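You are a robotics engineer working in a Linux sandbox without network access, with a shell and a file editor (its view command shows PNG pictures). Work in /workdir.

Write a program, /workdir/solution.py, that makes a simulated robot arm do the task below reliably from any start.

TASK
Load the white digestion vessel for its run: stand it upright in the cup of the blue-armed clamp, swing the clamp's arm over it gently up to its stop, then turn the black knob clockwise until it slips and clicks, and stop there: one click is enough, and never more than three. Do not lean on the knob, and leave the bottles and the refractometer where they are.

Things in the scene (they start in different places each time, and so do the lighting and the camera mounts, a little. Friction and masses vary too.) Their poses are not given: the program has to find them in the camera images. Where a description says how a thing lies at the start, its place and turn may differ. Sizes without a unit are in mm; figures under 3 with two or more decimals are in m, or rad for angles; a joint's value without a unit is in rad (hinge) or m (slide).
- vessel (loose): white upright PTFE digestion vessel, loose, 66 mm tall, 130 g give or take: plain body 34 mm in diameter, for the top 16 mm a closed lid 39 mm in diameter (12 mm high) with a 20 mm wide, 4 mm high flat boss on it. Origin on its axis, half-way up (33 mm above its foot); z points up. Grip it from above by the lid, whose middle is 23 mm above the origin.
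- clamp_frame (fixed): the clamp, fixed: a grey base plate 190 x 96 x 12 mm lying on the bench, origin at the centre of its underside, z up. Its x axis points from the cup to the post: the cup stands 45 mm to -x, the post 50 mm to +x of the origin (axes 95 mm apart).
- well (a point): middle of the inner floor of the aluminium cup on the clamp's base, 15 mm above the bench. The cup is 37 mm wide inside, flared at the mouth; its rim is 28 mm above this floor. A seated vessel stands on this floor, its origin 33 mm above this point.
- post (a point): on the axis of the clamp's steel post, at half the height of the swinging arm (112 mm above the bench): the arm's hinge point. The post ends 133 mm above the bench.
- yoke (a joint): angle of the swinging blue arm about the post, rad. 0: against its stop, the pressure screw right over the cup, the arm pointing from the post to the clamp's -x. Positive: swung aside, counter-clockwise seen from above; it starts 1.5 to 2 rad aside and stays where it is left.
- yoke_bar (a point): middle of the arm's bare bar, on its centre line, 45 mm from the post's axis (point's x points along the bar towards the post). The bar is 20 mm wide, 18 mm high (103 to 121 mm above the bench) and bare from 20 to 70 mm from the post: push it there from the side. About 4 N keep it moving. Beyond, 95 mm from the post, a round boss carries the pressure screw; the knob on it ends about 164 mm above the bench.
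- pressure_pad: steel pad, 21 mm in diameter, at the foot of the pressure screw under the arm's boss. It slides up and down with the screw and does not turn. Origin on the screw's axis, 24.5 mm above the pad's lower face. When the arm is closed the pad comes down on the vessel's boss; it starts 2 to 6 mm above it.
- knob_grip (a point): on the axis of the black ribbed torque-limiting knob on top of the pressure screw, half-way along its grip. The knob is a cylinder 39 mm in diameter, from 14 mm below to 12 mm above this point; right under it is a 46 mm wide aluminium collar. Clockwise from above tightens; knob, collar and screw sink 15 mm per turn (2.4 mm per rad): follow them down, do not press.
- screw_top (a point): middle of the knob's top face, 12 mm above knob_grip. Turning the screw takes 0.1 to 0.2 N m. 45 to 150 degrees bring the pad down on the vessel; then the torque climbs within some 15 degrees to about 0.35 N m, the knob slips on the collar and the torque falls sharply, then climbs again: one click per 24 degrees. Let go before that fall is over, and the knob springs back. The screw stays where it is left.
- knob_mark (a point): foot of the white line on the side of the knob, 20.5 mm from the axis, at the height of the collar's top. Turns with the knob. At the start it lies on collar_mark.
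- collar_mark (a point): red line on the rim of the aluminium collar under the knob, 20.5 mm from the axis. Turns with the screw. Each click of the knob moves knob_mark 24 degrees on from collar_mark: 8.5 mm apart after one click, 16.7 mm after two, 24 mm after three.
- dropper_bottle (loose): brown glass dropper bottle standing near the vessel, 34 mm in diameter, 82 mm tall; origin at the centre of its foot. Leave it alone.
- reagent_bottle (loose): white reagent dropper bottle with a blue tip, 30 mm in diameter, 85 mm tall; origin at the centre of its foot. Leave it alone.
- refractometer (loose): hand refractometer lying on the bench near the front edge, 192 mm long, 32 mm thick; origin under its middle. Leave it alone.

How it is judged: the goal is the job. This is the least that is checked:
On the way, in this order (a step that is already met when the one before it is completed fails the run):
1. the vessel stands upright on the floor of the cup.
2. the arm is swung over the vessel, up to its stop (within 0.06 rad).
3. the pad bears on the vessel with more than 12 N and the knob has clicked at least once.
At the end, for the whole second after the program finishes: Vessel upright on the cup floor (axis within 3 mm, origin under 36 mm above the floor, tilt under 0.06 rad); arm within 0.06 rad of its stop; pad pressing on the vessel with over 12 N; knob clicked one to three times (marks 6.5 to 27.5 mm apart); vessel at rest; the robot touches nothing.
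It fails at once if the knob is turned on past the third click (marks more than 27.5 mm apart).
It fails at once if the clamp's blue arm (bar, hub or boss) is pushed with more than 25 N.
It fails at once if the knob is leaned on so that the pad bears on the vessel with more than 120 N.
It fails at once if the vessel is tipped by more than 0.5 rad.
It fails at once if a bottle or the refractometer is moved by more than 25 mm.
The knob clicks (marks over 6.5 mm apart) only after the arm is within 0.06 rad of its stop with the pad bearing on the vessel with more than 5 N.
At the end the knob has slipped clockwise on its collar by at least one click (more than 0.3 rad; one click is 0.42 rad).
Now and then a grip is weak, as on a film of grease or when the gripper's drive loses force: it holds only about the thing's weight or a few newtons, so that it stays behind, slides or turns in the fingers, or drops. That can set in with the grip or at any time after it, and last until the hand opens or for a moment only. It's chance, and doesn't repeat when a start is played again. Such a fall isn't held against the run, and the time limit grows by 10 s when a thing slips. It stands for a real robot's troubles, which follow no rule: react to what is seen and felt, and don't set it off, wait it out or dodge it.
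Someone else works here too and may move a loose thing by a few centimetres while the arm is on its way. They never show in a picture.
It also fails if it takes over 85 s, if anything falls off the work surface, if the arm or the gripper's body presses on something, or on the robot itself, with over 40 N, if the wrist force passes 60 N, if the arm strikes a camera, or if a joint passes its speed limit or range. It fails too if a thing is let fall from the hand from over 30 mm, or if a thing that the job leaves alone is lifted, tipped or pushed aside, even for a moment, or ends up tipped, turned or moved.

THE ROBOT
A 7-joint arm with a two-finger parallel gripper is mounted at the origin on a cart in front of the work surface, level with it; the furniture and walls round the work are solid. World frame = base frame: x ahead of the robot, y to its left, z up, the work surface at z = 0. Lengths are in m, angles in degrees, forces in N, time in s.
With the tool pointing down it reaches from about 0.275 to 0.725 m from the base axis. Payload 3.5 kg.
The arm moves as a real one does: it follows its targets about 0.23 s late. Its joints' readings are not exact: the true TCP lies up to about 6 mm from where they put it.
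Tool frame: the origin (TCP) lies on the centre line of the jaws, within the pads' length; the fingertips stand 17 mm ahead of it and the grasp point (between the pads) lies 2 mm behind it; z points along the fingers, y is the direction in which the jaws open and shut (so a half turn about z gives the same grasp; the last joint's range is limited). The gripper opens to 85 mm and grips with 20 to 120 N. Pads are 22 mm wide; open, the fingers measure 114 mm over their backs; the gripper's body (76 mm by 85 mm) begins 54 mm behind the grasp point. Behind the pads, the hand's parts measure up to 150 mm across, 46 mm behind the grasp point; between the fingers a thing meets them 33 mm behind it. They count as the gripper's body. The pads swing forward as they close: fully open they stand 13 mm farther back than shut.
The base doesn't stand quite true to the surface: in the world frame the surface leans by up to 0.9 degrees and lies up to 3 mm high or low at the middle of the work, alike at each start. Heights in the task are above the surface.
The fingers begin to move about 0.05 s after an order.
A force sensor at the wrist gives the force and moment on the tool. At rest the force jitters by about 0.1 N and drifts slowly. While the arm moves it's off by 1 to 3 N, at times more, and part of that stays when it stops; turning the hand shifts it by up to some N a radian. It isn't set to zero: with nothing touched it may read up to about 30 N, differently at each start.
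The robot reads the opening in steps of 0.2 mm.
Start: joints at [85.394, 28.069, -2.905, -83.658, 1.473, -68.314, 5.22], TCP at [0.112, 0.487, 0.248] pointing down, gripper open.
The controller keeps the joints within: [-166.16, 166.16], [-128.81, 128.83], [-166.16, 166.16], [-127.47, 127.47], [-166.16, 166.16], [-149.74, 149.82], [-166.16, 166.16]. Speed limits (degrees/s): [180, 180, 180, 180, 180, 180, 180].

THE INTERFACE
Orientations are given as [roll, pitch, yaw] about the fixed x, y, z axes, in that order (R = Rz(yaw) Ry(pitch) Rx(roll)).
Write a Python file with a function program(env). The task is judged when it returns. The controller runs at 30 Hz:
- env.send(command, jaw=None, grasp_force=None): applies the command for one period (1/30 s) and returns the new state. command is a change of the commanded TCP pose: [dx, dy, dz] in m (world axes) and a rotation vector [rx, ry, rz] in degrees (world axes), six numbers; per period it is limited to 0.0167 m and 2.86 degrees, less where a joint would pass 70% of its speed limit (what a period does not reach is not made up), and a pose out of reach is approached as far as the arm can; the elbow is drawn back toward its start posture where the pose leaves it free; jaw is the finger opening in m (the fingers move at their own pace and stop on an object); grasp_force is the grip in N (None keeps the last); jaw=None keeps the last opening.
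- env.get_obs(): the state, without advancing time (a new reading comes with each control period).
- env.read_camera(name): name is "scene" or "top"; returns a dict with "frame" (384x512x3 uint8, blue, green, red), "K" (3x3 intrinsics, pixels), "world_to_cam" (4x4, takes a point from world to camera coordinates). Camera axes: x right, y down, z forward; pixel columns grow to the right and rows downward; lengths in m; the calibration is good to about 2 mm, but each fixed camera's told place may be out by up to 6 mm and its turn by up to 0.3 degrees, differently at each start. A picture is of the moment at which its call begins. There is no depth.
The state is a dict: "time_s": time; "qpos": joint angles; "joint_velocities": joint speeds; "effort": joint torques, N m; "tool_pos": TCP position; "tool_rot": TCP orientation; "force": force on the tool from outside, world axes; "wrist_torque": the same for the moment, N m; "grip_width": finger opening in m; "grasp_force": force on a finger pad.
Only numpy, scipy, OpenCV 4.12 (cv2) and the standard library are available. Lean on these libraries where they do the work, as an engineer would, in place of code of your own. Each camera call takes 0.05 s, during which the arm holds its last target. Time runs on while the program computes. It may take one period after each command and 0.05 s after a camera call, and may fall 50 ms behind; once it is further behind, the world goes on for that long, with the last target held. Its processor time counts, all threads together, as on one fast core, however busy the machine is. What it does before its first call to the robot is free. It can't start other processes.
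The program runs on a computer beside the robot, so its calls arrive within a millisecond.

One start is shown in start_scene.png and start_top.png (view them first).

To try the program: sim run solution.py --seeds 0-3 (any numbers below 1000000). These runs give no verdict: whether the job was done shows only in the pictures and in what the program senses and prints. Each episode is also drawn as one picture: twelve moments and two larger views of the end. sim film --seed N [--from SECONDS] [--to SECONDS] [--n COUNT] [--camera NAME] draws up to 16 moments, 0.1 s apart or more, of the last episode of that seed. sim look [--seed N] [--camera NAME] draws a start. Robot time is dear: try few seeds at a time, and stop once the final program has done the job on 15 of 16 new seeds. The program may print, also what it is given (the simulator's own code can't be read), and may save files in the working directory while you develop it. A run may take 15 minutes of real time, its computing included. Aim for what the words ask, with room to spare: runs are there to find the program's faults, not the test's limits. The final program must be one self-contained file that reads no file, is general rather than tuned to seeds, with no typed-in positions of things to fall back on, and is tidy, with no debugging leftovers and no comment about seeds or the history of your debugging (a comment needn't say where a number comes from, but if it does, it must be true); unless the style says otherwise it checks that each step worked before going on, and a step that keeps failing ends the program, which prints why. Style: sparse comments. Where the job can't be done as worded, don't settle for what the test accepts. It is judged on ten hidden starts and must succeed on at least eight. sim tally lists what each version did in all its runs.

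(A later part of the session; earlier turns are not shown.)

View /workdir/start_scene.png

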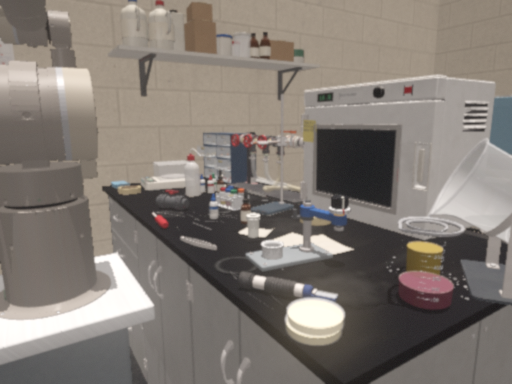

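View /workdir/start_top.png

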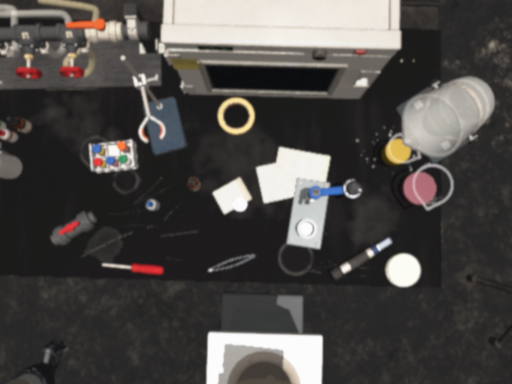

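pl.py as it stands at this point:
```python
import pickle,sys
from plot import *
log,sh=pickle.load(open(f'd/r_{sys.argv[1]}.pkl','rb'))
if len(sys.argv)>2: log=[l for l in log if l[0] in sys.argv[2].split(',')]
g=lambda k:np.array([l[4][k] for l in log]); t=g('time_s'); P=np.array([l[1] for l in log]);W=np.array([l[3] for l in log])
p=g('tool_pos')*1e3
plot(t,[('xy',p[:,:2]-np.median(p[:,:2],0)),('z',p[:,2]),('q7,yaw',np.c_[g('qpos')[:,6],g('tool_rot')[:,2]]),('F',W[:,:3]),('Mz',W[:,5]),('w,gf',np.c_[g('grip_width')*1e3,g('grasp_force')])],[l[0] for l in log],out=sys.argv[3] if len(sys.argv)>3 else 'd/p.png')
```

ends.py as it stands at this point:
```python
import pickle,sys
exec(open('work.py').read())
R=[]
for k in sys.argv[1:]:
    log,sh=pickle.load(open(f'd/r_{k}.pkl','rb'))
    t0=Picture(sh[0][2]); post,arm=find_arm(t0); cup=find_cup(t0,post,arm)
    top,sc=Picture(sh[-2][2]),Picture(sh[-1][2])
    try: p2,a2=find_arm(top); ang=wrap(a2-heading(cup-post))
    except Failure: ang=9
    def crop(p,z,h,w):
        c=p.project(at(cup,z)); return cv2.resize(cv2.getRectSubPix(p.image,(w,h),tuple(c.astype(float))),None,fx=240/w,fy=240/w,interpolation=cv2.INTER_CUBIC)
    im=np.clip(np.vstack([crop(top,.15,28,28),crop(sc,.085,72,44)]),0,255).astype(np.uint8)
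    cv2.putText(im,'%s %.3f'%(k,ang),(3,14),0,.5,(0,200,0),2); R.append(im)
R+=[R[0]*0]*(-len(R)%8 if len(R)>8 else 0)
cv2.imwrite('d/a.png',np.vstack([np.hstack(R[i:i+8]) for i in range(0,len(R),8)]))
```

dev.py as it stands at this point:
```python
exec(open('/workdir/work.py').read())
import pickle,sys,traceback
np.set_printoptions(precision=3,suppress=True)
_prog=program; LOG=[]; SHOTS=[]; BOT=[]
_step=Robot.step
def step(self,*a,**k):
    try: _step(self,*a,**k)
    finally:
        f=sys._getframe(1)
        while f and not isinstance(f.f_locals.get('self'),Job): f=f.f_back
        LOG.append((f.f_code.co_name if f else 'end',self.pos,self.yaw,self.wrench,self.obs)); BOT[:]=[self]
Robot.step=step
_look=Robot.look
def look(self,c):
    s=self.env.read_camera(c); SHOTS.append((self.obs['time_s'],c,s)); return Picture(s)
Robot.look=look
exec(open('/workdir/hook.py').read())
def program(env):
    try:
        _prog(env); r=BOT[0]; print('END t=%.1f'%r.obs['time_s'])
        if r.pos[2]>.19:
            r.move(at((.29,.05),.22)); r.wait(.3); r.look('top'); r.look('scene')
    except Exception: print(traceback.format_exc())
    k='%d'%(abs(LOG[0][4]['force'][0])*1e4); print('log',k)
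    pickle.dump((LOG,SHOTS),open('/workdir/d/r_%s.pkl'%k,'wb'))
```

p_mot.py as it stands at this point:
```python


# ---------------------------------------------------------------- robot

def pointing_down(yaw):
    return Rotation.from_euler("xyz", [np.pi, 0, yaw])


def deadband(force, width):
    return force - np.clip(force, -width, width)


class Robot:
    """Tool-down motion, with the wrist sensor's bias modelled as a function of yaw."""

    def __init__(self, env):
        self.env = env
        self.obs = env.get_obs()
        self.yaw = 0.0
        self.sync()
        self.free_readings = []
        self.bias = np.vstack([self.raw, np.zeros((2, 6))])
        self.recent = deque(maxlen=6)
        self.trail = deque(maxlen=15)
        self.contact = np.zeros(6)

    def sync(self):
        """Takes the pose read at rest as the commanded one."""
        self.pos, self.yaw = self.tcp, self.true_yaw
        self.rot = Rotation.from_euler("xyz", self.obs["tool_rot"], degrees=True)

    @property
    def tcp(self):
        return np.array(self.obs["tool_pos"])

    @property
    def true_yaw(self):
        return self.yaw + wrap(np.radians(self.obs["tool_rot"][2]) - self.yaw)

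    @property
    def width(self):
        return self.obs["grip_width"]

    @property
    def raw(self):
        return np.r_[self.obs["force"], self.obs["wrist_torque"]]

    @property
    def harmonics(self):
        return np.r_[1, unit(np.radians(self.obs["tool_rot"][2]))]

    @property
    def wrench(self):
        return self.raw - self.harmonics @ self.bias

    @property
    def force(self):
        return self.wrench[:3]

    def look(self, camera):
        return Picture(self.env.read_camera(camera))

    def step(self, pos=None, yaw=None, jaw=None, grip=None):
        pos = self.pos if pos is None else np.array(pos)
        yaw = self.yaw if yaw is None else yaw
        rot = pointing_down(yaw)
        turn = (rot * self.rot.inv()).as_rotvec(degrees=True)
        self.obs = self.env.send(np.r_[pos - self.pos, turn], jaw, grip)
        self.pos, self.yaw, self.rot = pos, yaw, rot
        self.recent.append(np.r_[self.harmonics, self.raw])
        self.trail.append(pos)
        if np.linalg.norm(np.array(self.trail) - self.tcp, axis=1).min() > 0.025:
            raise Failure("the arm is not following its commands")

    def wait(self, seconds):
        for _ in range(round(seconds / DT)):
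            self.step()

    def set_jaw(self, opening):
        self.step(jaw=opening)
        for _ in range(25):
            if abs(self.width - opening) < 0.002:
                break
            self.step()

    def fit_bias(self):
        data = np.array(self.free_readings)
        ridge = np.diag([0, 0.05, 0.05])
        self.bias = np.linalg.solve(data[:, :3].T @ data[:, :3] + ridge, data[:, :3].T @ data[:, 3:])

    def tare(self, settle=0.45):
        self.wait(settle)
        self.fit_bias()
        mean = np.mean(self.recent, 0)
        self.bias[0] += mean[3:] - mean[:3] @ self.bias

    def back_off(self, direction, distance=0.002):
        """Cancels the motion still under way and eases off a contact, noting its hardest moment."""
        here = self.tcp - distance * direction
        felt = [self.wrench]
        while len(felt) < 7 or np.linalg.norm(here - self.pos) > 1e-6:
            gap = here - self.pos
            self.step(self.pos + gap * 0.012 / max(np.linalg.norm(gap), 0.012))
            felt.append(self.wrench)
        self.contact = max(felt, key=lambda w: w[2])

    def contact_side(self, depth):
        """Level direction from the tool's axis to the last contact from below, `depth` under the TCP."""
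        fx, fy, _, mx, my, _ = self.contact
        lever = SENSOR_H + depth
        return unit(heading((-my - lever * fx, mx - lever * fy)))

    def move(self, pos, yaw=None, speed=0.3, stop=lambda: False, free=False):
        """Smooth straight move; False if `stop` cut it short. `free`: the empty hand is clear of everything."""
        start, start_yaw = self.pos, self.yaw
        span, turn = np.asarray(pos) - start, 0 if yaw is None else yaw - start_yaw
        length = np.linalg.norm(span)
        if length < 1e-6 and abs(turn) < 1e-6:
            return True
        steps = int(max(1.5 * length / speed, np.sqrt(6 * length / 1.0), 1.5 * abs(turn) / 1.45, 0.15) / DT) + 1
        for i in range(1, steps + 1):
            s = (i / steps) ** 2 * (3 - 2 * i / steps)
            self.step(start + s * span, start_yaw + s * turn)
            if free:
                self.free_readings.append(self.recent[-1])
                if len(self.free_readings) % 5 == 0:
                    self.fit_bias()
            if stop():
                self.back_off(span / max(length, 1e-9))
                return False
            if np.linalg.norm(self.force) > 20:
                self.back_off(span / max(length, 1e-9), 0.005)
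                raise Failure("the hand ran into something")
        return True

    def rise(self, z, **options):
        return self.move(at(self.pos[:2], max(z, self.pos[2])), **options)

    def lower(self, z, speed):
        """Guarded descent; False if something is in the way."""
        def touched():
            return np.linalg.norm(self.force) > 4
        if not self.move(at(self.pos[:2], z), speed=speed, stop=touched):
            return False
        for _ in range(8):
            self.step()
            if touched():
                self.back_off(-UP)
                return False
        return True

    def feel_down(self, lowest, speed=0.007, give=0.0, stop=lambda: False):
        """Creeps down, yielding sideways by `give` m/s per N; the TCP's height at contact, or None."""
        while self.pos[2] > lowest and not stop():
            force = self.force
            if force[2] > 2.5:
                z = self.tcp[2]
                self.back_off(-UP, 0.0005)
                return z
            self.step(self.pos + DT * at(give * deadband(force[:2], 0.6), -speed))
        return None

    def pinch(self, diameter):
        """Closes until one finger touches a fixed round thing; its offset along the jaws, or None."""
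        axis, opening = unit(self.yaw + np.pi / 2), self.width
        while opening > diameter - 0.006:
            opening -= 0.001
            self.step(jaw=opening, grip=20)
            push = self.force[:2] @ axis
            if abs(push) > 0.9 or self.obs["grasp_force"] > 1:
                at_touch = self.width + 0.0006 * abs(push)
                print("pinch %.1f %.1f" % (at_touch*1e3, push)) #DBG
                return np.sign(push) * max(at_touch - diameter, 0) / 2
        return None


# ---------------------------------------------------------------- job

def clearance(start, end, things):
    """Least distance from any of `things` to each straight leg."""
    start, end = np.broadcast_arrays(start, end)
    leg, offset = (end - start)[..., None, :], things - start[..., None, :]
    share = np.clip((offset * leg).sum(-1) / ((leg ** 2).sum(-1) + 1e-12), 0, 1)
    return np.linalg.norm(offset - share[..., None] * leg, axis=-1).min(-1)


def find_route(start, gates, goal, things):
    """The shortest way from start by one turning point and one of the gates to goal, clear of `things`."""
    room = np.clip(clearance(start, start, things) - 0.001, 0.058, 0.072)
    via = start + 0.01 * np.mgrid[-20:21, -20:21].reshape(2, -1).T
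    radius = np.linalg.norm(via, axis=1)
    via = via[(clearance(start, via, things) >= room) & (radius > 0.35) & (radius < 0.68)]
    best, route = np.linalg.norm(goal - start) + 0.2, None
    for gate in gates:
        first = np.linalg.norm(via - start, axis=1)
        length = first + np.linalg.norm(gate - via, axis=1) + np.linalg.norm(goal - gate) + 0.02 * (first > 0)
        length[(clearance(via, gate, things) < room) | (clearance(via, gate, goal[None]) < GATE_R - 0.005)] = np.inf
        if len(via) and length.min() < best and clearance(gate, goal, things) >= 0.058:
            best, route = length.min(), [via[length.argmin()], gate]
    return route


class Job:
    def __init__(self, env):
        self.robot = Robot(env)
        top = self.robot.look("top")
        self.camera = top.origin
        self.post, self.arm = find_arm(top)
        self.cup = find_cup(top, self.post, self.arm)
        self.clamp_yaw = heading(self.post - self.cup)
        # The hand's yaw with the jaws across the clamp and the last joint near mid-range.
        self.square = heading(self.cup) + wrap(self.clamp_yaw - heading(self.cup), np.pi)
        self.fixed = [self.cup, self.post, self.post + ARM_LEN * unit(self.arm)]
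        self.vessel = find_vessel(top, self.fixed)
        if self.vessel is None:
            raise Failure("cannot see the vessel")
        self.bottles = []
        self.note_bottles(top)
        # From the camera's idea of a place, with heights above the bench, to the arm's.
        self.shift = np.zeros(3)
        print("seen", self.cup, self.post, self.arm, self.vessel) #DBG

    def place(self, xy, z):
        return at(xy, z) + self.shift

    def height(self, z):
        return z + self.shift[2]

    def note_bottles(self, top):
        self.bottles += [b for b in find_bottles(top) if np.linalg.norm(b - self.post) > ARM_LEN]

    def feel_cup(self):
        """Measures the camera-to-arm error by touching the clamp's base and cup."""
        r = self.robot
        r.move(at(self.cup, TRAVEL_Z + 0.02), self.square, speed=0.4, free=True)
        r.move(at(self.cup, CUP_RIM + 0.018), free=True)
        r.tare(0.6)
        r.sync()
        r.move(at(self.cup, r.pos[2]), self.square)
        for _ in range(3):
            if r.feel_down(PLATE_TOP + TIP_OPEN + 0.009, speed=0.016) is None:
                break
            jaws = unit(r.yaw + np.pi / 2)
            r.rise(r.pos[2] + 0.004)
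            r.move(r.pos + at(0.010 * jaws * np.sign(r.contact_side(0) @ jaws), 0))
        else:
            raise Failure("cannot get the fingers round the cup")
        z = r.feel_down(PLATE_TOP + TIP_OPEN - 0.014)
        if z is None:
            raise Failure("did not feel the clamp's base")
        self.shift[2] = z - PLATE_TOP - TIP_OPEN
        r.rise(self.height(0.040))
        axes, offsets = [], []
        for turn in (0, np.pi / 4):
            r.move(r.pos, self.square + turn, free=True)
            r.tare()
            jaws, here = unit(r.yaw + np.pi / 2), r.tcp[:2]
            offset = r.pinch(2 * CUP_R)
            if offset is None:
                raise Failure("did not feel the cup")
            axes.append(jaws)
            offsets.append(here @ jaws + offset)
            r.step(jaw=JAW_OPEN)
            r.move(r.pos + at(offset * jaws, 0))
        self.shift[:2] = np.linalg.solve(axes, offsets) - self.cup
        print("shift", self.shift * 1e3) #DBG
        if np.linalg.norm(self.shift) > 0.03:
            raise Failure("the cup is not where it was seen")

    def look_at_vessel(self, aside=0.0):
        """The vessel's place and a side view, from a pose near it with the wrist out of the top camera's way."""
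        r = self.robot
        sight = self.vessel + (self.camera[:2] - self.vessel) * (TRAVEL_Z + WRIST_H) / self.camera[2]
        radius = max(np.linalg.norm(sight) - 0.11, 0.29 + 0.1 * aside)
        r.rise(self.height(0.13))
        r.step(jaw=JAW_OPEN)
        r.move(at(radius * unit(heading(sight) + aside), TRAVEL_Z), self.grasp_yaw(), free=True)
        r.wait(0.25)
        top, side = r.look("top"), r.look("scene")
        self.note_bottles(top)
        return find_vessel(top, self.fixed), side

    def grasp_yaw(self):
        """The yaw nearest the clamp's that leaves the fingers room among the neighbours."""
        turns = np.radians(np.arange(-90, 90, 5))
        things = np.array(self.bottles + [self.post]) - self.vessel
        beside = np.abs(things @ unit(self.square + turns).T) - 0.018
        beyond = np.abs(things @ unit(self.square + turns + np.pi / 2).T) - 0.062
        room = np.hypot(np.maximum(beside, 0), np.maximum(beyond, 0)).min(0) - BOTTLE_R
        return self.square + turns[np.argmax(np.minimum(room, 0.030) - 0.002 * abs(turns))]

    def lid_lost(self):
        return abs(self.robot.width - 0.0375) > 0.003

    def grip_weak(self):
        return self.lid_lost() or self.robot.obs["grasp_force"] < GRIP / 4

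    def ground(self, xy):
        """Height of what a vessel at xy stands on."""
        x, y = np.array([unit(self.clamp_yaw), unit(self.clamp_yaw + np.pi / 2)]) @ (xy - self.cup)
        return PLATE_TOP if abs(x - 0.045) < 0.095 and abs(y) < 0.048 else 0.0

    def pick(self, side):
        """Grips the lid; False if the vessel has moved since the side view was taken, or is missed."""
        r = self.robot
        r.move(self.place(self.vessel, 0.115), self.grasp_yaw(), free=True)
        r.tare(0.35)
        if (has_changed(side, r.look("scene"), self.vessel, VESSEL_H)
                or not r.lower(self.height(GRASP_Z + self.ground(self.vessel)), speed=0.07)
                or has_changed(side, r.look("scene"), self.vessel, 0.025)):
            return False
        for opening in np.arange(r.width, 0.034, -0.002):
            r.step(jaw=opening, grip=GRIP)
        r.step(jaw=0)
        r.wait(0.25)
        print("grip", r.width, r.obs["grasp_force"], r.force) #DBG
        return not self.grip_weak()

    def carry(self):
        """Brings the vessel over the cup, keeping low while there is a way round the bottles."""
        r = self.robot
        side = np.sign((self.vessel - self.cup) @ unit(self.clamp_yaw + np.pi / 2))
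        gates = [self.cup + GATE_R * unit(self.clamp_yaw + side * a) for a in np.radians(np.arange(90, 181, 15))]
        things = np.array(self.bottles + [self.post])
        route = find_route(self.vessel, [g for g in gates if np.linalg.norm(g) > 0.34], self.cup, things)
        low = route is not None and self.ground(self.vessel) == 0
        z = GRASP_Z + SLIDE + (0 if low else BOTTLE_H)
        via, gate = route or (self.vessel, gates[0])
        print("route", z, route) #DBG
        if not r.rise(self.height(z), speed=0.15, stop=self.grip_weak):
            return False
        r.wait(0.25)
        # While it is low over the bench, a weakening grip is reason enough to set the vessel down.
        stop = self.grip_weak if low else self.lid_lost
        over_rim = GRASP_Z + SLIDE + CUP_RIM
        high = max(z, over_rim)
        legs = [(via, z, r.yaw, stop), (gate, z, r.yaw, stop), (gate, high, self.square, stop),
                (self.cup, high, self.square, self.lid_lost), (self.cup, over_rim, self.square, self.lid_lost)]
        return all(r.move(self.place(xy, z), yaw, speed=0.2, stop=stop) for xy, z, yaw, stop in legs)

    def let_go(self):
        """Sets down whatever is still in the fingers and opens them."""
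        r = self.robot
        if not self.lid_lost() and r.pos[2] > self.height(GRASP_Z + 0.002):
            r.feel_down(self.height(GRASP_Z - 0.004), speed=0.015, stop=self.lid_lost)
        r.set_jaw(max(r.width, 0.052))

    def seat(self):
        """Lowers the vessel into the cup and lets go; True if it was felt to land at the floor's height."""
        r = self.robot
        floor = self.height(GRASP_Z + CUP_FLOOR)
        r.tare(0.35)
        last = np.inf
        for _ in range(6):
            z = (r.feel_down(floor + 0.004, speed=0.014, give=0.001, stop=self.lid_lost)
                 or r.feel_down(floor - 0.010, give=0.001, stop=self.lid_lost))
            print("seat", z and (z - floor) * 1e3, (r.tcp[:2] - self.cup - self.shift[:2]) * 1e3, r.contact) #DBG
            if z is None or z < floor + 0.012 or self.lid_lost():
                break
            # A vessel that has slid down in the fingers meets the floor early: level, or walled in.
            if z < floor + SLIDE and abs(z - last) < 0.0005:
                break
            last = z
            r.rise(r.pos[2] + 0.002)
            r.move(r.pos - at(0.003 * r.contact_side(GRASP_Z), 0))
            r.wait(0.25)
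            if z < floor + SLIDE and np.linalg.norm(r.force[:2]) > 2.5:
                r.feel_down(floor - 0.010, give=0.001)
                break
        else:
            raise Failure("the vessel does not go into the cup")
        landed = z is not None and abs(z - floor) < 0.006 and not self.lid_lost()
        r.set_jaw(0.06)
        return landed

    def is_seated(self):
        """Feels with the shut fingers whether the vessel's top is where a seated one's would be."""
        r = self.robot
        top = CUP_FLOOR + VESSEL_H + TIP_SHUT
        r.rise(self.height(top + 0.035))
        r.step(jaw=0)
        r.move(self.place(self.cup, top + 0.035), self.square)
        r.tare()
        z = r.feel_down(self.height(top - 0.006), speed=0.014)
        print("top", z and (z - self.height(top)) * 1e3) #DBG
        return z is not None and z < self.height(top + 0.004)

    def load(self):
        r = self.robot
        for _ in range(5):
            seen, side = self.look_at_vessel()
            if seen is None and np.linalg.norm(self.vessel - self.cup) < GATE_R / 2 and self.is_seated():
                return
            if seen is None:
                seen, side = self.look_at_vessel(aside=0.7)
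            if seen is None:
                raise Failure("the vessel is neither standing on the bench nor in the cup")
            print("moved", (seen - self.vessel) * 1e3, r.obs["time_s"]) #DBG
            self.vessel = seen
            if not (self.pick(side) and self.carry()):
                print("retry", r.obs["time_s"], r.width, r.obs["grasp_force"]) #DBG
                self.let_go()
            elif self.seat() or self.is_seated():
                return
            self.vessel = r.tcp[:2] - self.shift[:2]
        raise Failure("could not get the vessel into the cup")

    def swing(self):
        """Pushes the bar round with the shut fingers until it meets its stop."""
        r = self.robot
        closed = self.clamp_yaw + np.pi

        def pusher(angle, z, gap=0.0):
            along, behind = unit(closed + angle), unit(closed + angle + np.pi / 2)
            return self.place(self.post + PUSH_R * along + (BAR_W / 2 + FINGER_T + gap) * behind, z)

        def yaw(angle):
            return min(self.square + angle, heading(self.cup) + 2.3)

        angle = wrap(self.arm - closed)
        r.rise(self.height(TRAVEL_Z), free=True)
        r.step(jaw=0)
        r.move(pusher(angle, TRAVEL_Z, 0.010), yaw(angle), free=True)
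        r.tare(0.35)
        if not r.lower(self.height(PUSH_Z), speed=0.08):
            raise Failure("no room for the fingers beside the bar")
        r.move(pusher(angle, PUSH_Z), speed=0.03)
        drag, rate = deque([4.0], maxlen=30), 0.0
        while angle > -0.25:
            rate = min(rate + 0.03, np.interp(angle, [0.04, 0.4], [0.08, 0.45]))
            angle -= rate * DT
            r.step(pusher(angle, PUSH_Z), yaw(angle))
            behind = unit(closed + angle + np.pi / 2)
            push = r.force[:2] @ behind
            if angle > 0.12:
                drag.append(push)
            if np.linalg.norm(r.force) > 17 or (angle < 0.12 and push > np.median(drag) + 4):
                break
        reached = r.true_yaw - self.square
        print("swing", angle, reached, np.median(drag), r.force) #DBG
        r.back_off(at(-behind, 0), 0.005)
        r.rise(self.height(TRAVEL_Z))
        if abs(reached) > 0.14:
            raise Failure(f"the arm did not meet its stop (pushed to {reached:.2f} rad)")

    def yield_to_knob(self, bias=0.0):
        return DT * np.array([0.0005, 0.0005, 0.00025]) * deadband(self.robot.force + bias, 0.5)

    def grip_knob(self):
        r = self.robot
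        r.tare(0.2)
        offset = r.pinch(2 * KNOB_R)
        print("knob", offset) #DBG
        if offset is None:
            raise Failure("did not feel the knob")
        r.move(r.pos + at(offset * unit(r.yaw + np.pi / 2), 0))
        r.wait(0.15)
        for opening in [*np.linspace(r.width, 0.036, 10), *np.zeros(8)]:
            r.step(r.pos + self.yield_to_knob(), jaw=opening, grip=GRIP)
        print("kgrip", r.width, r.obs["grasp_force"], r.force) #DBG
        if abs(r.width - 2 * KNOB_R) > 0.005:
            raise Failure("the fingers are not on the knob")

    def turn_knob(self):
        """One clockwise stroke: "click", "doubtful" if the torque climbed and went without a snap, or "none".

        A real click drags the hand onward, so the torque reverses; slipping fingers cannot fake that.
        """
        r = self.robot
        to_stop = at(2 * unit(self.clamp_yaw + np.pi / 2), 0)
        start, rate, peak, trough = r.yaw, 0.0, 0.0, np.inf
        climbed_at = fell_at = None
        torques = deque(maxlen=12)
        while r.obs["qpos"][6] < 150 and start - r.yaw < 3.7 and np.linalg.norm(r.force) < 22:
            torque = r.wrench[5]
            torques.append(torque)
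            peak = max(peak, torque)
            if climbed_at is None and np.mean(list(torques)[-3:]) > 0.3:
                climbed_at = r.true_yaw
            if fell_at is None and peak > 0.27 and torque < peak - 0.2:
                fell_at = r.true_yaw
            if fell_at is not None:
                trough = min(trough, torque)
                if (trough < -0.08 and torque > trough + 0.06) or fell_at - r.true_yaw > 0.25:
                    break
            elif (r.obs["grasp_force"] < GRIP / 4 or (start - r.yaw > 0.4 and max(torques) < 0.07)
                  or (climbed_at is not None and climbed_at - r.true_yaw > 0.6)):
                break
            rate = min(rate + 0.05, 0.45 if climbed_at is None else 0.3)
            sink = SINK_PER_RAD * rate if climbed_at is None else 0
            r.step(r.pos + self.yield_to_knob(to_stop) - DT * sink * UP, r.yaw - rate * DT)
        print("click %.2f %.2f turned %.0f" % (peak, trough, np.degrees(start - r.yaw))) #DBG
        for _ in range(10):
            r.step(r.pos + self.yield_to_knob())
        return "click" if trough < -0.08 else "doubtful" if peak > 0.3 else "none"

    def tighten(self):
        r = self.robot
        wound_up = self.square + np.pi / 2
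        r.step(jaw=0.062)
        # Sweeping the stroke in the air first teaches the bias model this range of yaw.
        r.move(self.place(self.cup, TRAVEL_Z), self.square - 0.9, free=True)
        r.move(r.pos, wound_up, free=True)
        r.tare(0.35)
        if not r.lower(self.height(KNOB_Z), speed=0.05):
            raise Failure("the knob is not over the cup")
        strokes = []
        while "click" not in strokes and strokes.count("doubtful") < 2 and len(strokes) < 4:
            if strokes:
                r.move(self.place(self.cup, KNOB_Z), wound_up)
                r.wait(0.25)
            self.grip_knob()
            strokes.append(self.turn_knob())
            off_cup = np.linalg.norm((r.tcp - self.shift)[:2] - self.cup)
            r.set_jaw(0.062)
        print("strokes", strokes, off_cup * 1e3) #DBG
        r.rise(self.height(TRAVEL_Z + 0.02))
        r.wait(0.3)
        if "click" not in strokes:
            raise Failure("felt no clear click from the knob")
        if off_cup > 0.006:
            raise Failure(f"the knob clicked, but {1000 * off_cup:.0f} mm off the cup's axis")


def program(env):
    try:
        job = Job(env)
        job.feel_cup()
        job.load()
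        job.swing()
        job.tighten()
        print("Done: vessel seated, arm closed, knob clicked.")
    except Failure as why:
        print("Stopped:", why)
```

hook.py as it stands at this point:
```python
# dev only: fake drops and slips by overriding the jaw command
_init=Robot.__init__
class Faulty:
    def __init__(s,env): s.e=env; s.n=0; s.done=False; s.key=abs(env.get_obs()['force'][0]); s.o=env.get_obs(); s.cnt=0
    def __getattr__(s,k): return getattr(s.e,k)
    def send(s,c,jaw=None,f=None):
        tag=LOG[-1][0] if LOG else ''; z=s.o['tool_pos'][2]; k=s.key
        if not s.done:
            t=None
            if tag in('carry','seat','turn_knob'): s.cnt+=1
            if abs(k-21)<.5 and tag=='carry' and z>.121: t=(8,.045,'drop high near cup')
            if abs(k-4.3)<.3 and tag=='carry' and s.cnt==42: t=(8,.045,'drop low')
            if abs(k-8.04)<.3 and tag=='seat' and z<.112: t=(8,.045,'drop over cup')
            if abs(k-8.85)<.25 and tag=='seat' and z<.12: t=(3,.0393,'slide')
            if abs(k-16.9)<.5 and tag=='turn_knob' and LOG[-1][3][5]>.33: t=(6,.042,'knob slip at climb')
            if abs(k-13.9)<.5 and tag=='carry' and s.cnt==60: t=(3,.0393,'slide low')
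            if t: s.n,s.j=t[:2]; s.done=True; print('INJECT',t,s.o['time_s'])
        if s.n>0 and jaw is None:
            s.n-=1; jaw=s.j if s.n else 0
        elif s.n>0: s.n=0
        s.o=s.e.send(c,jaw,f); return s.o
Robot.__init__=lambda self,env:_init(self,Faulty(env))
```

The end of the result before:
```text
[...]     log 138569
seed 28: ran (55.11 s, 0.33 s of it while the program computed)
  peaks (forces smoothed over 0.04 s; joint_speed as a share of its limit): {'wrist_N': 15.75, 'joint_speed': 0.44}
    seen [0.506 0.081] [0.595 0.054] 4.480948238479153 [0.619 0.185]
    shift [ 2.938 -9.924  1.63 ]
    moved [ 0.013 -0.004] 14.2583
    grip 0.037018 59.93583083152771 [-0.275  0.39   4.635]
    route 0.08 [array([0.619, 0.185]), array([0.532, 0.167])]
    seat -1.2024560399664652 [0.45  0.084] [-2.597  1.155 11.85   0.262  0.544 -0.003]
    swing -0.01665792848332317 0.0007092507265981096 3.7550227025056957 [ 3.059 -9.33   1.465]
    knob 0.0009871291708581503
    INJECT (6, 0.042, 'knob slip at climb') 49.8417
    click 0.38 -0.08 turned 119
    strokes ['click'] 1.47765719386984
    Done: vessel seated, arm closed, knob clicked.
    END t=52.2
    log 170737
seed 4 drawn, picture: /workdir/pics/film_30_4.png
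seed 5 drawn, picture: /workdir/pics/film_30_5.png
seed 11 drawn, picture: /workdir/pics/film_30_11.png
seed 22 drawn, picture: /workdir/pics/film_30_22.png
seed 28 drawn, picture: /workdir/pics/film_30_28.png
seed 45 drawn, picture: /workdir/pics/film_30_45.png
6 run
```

```bash
cd /workdir; python3 pl.py 88980 'pick,carry,<genexpr>,seat'; python3 pl.py 170737 turn_knob d/p2.png; python3 ends.py 170737 79444 42023; sim film --seed 45 --from 19 --to 31 --n 12
```

View /workdir/d/p.png

View /workdir/d/p2.png

View /workdir/d/a.png

View /workdir/pics/film_30_45.png

```text
picture: /workdir/pics/part_0_45.png
```

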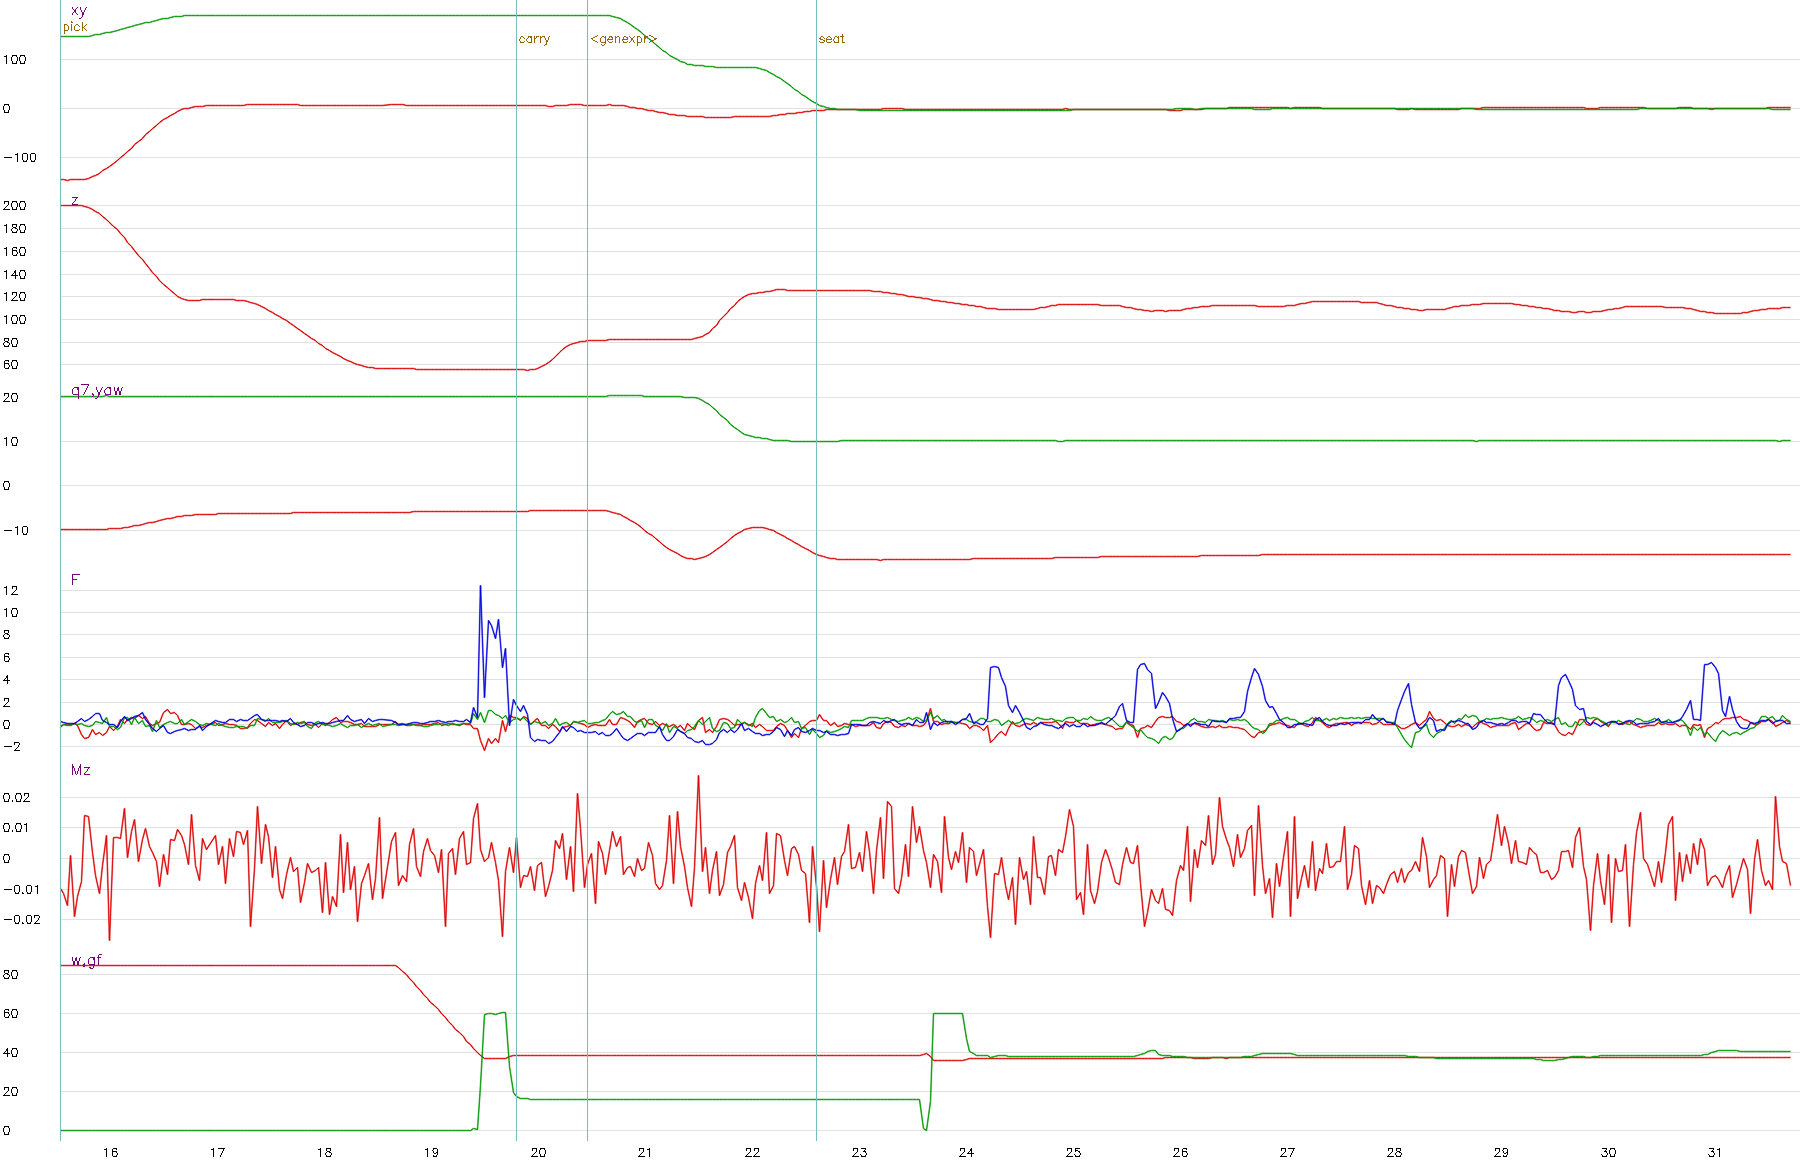

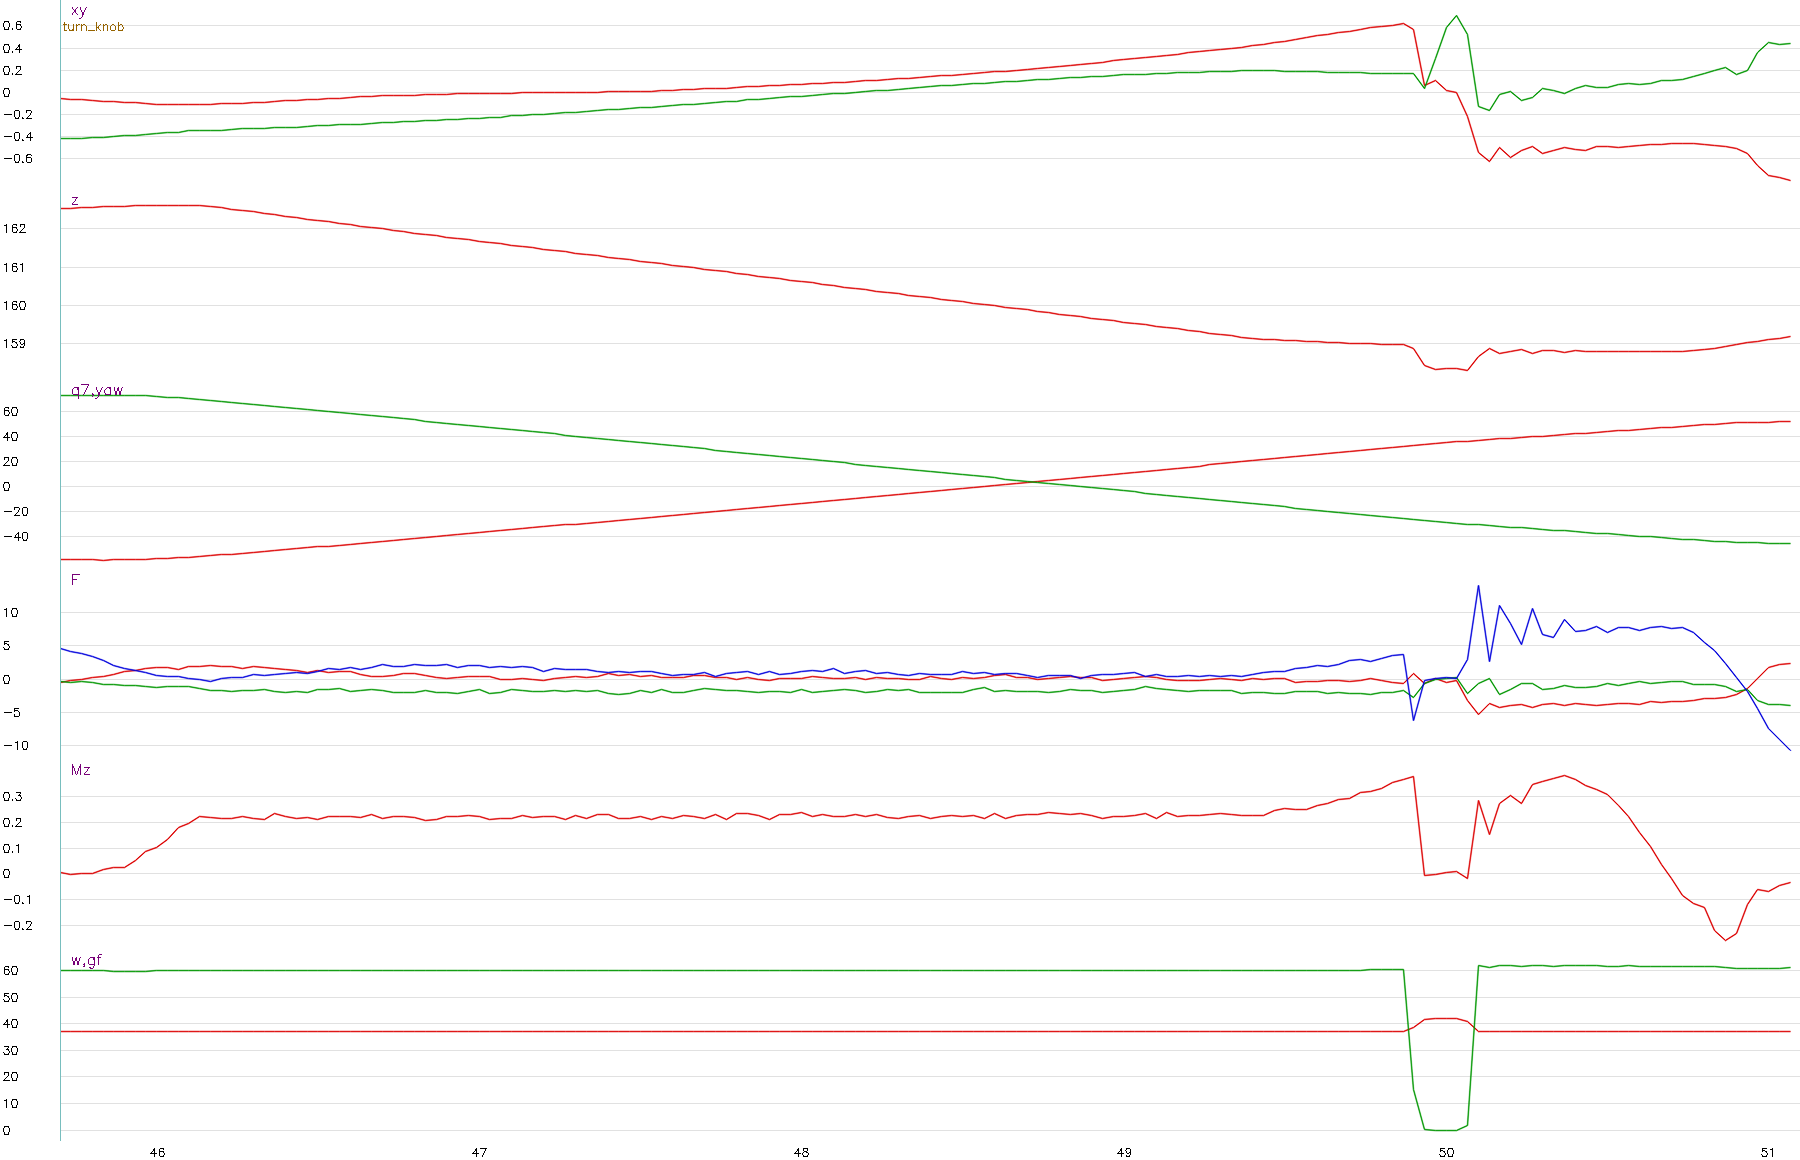

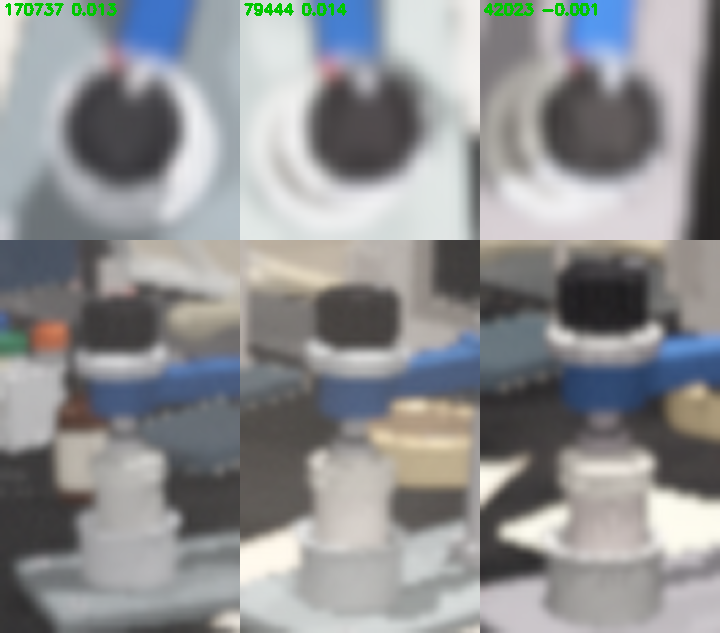

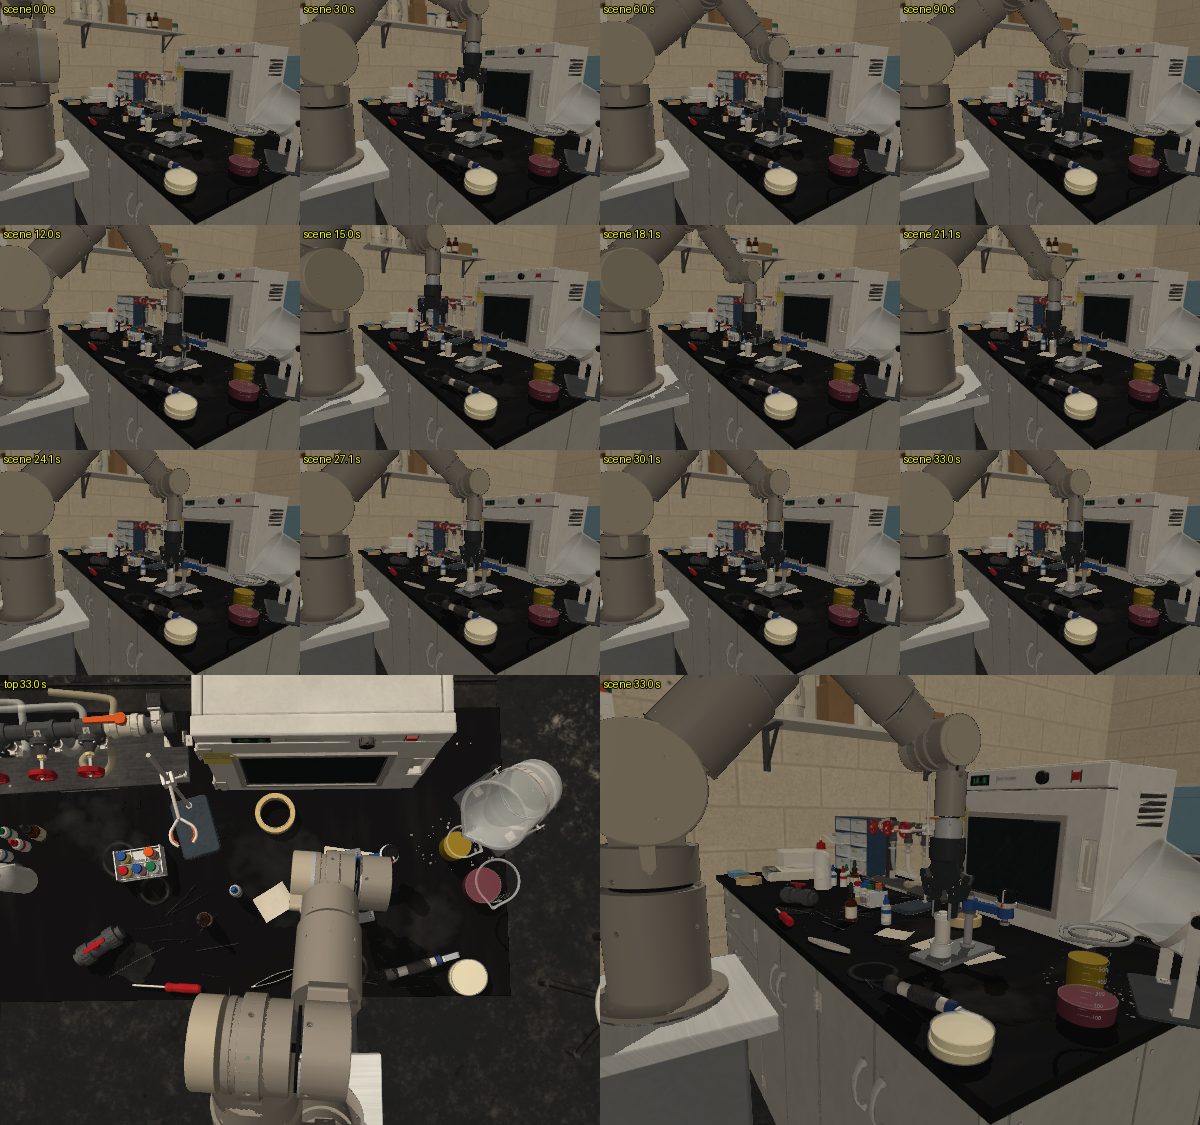

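```bash
cd /workdir; python3 - <<'E'
def rep(s,a,b):
    assert s.count(a)==1,(s.count(a),a); return s.replace(a,b)
s=open('p_mot.py').read()
s=s.replace("< GRIP / 4","< 0.7 * GRIP")
s=rep(s,'''        return all(r.move(self.place(xy, z), yaw, speed=0.2, stop=stop) for xy, z, yaw, stop in legs)
''','''        for xy, z, yaw, stop in legs:
            if not r.move(self.place(xy, z), yaw, speed=0.2, stop=stop):
                return False
        return True
''')
s=rep(s,'''        """Level direction from the tool's axis to the last contact from below, `depth` under the TCP."""
        fx, fy, _, mx, my, _ = self.contact
        lever = SENSOR_H + depth
''','''        """Level direction from the tool's axis to the last contact from below, `depth` under the TCP."""
        fx, fy, fz, mx, my, _ = self.contact
        if fz < 9:  # a glancing touch: too light for the moment to tell
            return unit(heading((-fx, -fy)))
        lever = SENSOR_H + depth
''')
a=s.index("        last = np.inf"); b=s.index("    def is_seated")
s=s[:a]+'''        touches = []
        for nudge in (0.003, 0.0025, 0.002, 0.002, 0.0015):
            z = (r.feel_down(floor + 0.004, speed=0.014, give=0.001, stop=self.lid_lost)
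                 or r.feel_down(floor - 0.010, give=0.001, stop=self.lid_lost))
            print("seat", z and (z - floor) * 1e3, (r.tcp[:2] - self.cup - self.shift[:2]) * 1e3, r.contact) #DBG
            if z is None or z < floor + 0.012 or self.lid_lost():
                break
            # A vessel that has slid down in the fingers meets the floor early: level, or walled in.
            maybe_floor = z < floor + SLIDE
            if maybe_floor and touches and abs(z - touches[-1][2]) < 0.0005:
                break
            touches.append(at(r.pos[:2], z))
            r.rise(r.pos[2] + 0.002)
            r.move(r.pos - at(nudge * r.contact_side(GRASP_Z), 0))
            r.wait(0.25)
            if maybe_floor and np.linalg.norm(r.force[:2]) > 2.5:
                r.move(at(touches[-1][:2], r.pos[2]))
                r.feel_down(floor - 0.010, give=0.001)
                break
        else:
            # Still caught in the flare: where it got deepest, let it slide in between slack fingers.
            deepest = min(touches, key=lambda p: p[2])
            r.move(at(deepest[:2], r.pos[2]))
            r.feel_down(deepest[2], give=0.001)
            r.set_jaw(0.044)
            r.wait(0.3)
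        landed = z is not None and abs(z - floor) < 0.006 and not self.lid_lost()
        r.set_jaw(0.06)
        return landed

'''+s[b:]
s=rep(s,'''            r.step(r.pos + self.yield_to_knob())
        return "click"''','''            r.step(r.pos + self.yield_to_knob())
            trough = min(trough, r.wrench[5])
        return "click"''')
s=rep(s,'''"click" if trough < -0.08 else "doubtful" if peak > 0.3 else "none"''','''"none" if peak < 0.27 else "click" if trough < -0.08 else "doubtful"''')
open('p_mot.py','w').write(s)
E
cat p_vis.py p_mot.py > work.py; sed -i "s/t=(6,.042,'knob slip at climb')/t=(60,.042,'knob slip at climb')/" hook.py
sim run dev.py --seeds 4,5,45,11,28 | grep -v -e pinch -e printed -e kgrip -e change
```

```text
seed 4: ran (62.9 s, 0.45 s of it while the program computed)
  peaks (forces smoothed over 0.04 s; joint_speed as a share of its limit): {'wrist_N': 15.52, 'joint_speed': 0.43}
    seen [0.535 0.025] [0.625 0.   ] 4.845761996898528 [0.429 0.102]
    shift [ 8.983 -5.313  2.667]
    moved [ 0.019 -0.01 ] 14.575
    grip 0.037018 59.325324296951294 [-2.493  1.517 13.047]
    route 0.08 [array([0.429, 0.102]), array([0.458, 0.071])]
    INJECT (8, 0.045, 'drop high near cup') 20.8583
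    retry 21.1583 0.043658 0.0
    moved [-1.486  0.609] 22.7917
    grip 0.037018 59.41017150878906 [-2.658  1.431 11.452]
    route 0.08 [array([0.458, 0.071]), array([0.458, 0.071])]
    seat 1.4436077190333045 [ 0.658 -0.015] [-2.358  1.282 10.673  0.283  0.492  0.009]
    swing 0.009504309166271397 0.02782670117126468 4.280616772828145 [-1.905 -8.227  0.652]
    knob 0.002011277773451562
    click 0.38 -0.24 turned 108
    strokes ['click'] 0.1662108514883289
    Done: vessel seated, arm closed, knob clicked.
    END t=59.8
    log 209480
seed 5: ran (62.82 s, 0.37 s of it while the program computed)
  peaks (forces smoothed over 0.04 s; joint_speed as a share of its limit): {'wrist_N': 14.23, 'joint_speed': 0.44}
    seen [ 0.478 -0.12 ] [ 0.571 -0.133] 4.640719358093225 [0.605 0.1  ]
    shift [ 3.586 -4.71   0.725]
    moved [-0.019  0.001] 15.2417
    grip 0.037018 59.9924236536026 [0.405 0.502 4.272]
    route 0.08 [array([0.605, 0.1  ]), array([ 0.491, -0.031])]
    INJECT (8, 0.045, 'drop low') 21.2083
    retry 21.475 0.044986 0.0
    moved [-7.974 -8.148] 23.5417
    grip 0.037018 59.77157950401306 [-1.74   1.266  7.974]
    route 0.08 [array([0.548, 0.032]), array([ 0.491, -0.031])]
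    seat -0.8498569006965967 [ 0.619 -0.132] [-2.208  2.587 12.665  0.53   0.427  0.001]
    swing -0.007411785203851582 0.010814596453996711 4.113852420687527 [ 0.884 -8.705  0.352]
    knob 0.0012606286494695092
    click 0.38 -0.24 turned 87
    strokes ['click'] 0.6600058514517493
    Done: vessel seated, arm closed, knob clicked.
    END t=59.8
    log 43423
seed 45: ran (59.69 s, 0.38 s of it while the program computed)
  peaks (forces smoothed over 0.04 s; joint_speed as a share of its limit): {'wrist_N': 21.07, 'joint_speed': 0.42}
    seen [ 0.532 -0.099] [ 0.623 -0.082] 4.89020438362824 [0.54  0.095]
    shift [-4.233  0.897  1.403]
    moved [-0.009 -0.043] 15.3333
    grip 0.037018 59.932528138160706 [-2.302  1.078 10.669]
    route 0.08 [array([0.54 , 0.095]), array([ 0.516, -0.01 ])]
    INJECT (3, 0.0393, 'slide') 23.6083
    seat 31.266698282278377 [ 0.34  -0.333] [-4.767  1.981 15.125  0.466  0.971  0.037]
    seat 8.157214319686897 [-1.768  0.297] [-4.651  3.42  22.618  0.81   0.968 -0.002]
    top 0.12120381627704624
    swing 0.0015100397189737424 0.017964671945807698 4.027107055956294 [ 5.056 -7.45  -3.371]
    knob 0.002002655758571781
    click 0.37 -0.27 turned 105
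    strokes ['click'] 0.4169340107483775
    Done: vessel seated, arm closed, knob clicked.
    END t=56.5
    log 88477
seed 11: ran (71.03 s, 0.44 s of it while the program computed)
  peaks (forces smoothed over 0.04 s; joint_speed as a share of its limit): {'wrist_N': 18.77, 'joint_speed': 0.43}
    seen [ 0.381 -0.183] [ 0.471 -0.21 ] 4.645410748203015 [0.584 0.193]
    shift [ 9.356 -3.632 -0.745]
    moved [-0.005 -0.002] 15.8833
    grip 0.037184 59.906190633773804 [-0.991  0.971  5.372]
    route 0.08 [array([0.614, 0.143]), array([ 0.407, -0.097])]
    INJECT (3, 0.0393, 'slide low') 22.5417
    retry 22.8083 0.036851999999999996 60.022425055503845
    moved [ 1.815 -1.176] 26.7083
    grip 0.037184 60.01589298248291 [-0.11  -0.239 -0.897]
    route 0.08 [array([0.587, 0.108]), array([ 0.407, -0.097])]
    seat 18.443264758362442 [-0.069 -0.189] [-4.744  4.15  22.025  1.005  0.797  0.031]
    seat -4.474625946248715 [-2.201  0.169] [-1.583  2.982 15.799  0.605  0.306  0.005]
    swing 0.00740624669692137 0.025497111624635194 4.235950727249343 [ 0.453 -8.826  1.822]
    knob 0.001419451585967374
    click 0.38 -0.23 turned 126
    strokes ['click'] 0.21764050571475893
    Done: vessel seated, arm closed, knob clicked.
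    END t=68.0
    log 138575
seed 28: ran (59.8 s, 0.22 s of it while the program computed)
  peaks (forces smoothed over 0.04 s; joint_speed as a share of its limit): {'wrist_N': 14.31, 'joint_speed': 0.44}
    seen [0.506 0.081] [0.595 0.054] 4.480948238479153 [0.619 0.185]
    shift [ 2.994 -9.891  1.63 ]
    moved [0.01  0.003] 14.2083
    grip 0.037018 59.937769174575806 [-0.052  0.184  4.056]
    route 0.08 [array([0.619, 0.185]), array([0.532, 0.167])]
    seat -1.215357081259763 [0.451 0.082] [-2.489  1.194 11.763  0.254  0.534 -0.006]
    swing -0.013991261816656502 0.0034126809345848552 3.7272063750166025 [ 2.827 -9.274  1.327]
    knob 0.001023887473092476
    INJECT (60, 0.042, 'knob slip at climb') 49.7
    click 0.37 inf turned 104
    knob 0.0009551246238316512
    click 0.38 -0.24 turned 20
    strokes ['doubtful', 'click'] 0.5456103136276749
    Done: vessel seated, arm closed, knob clicked.
    END t=56.9
    log 169119
seed 4 drawn, picture: /workdir/pics/film_35_4.png
seed 5 drawn, picture: /workdir/pics/film_35_5.png
seed 11 drawn, picture: /workdir/pics/film_35_11.png
seed 28 drawn, picture: /workdir/pics/film_35_28.png
seed 45 drawn, picture: /workdir/pics/film_35_45.png
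5 run
```

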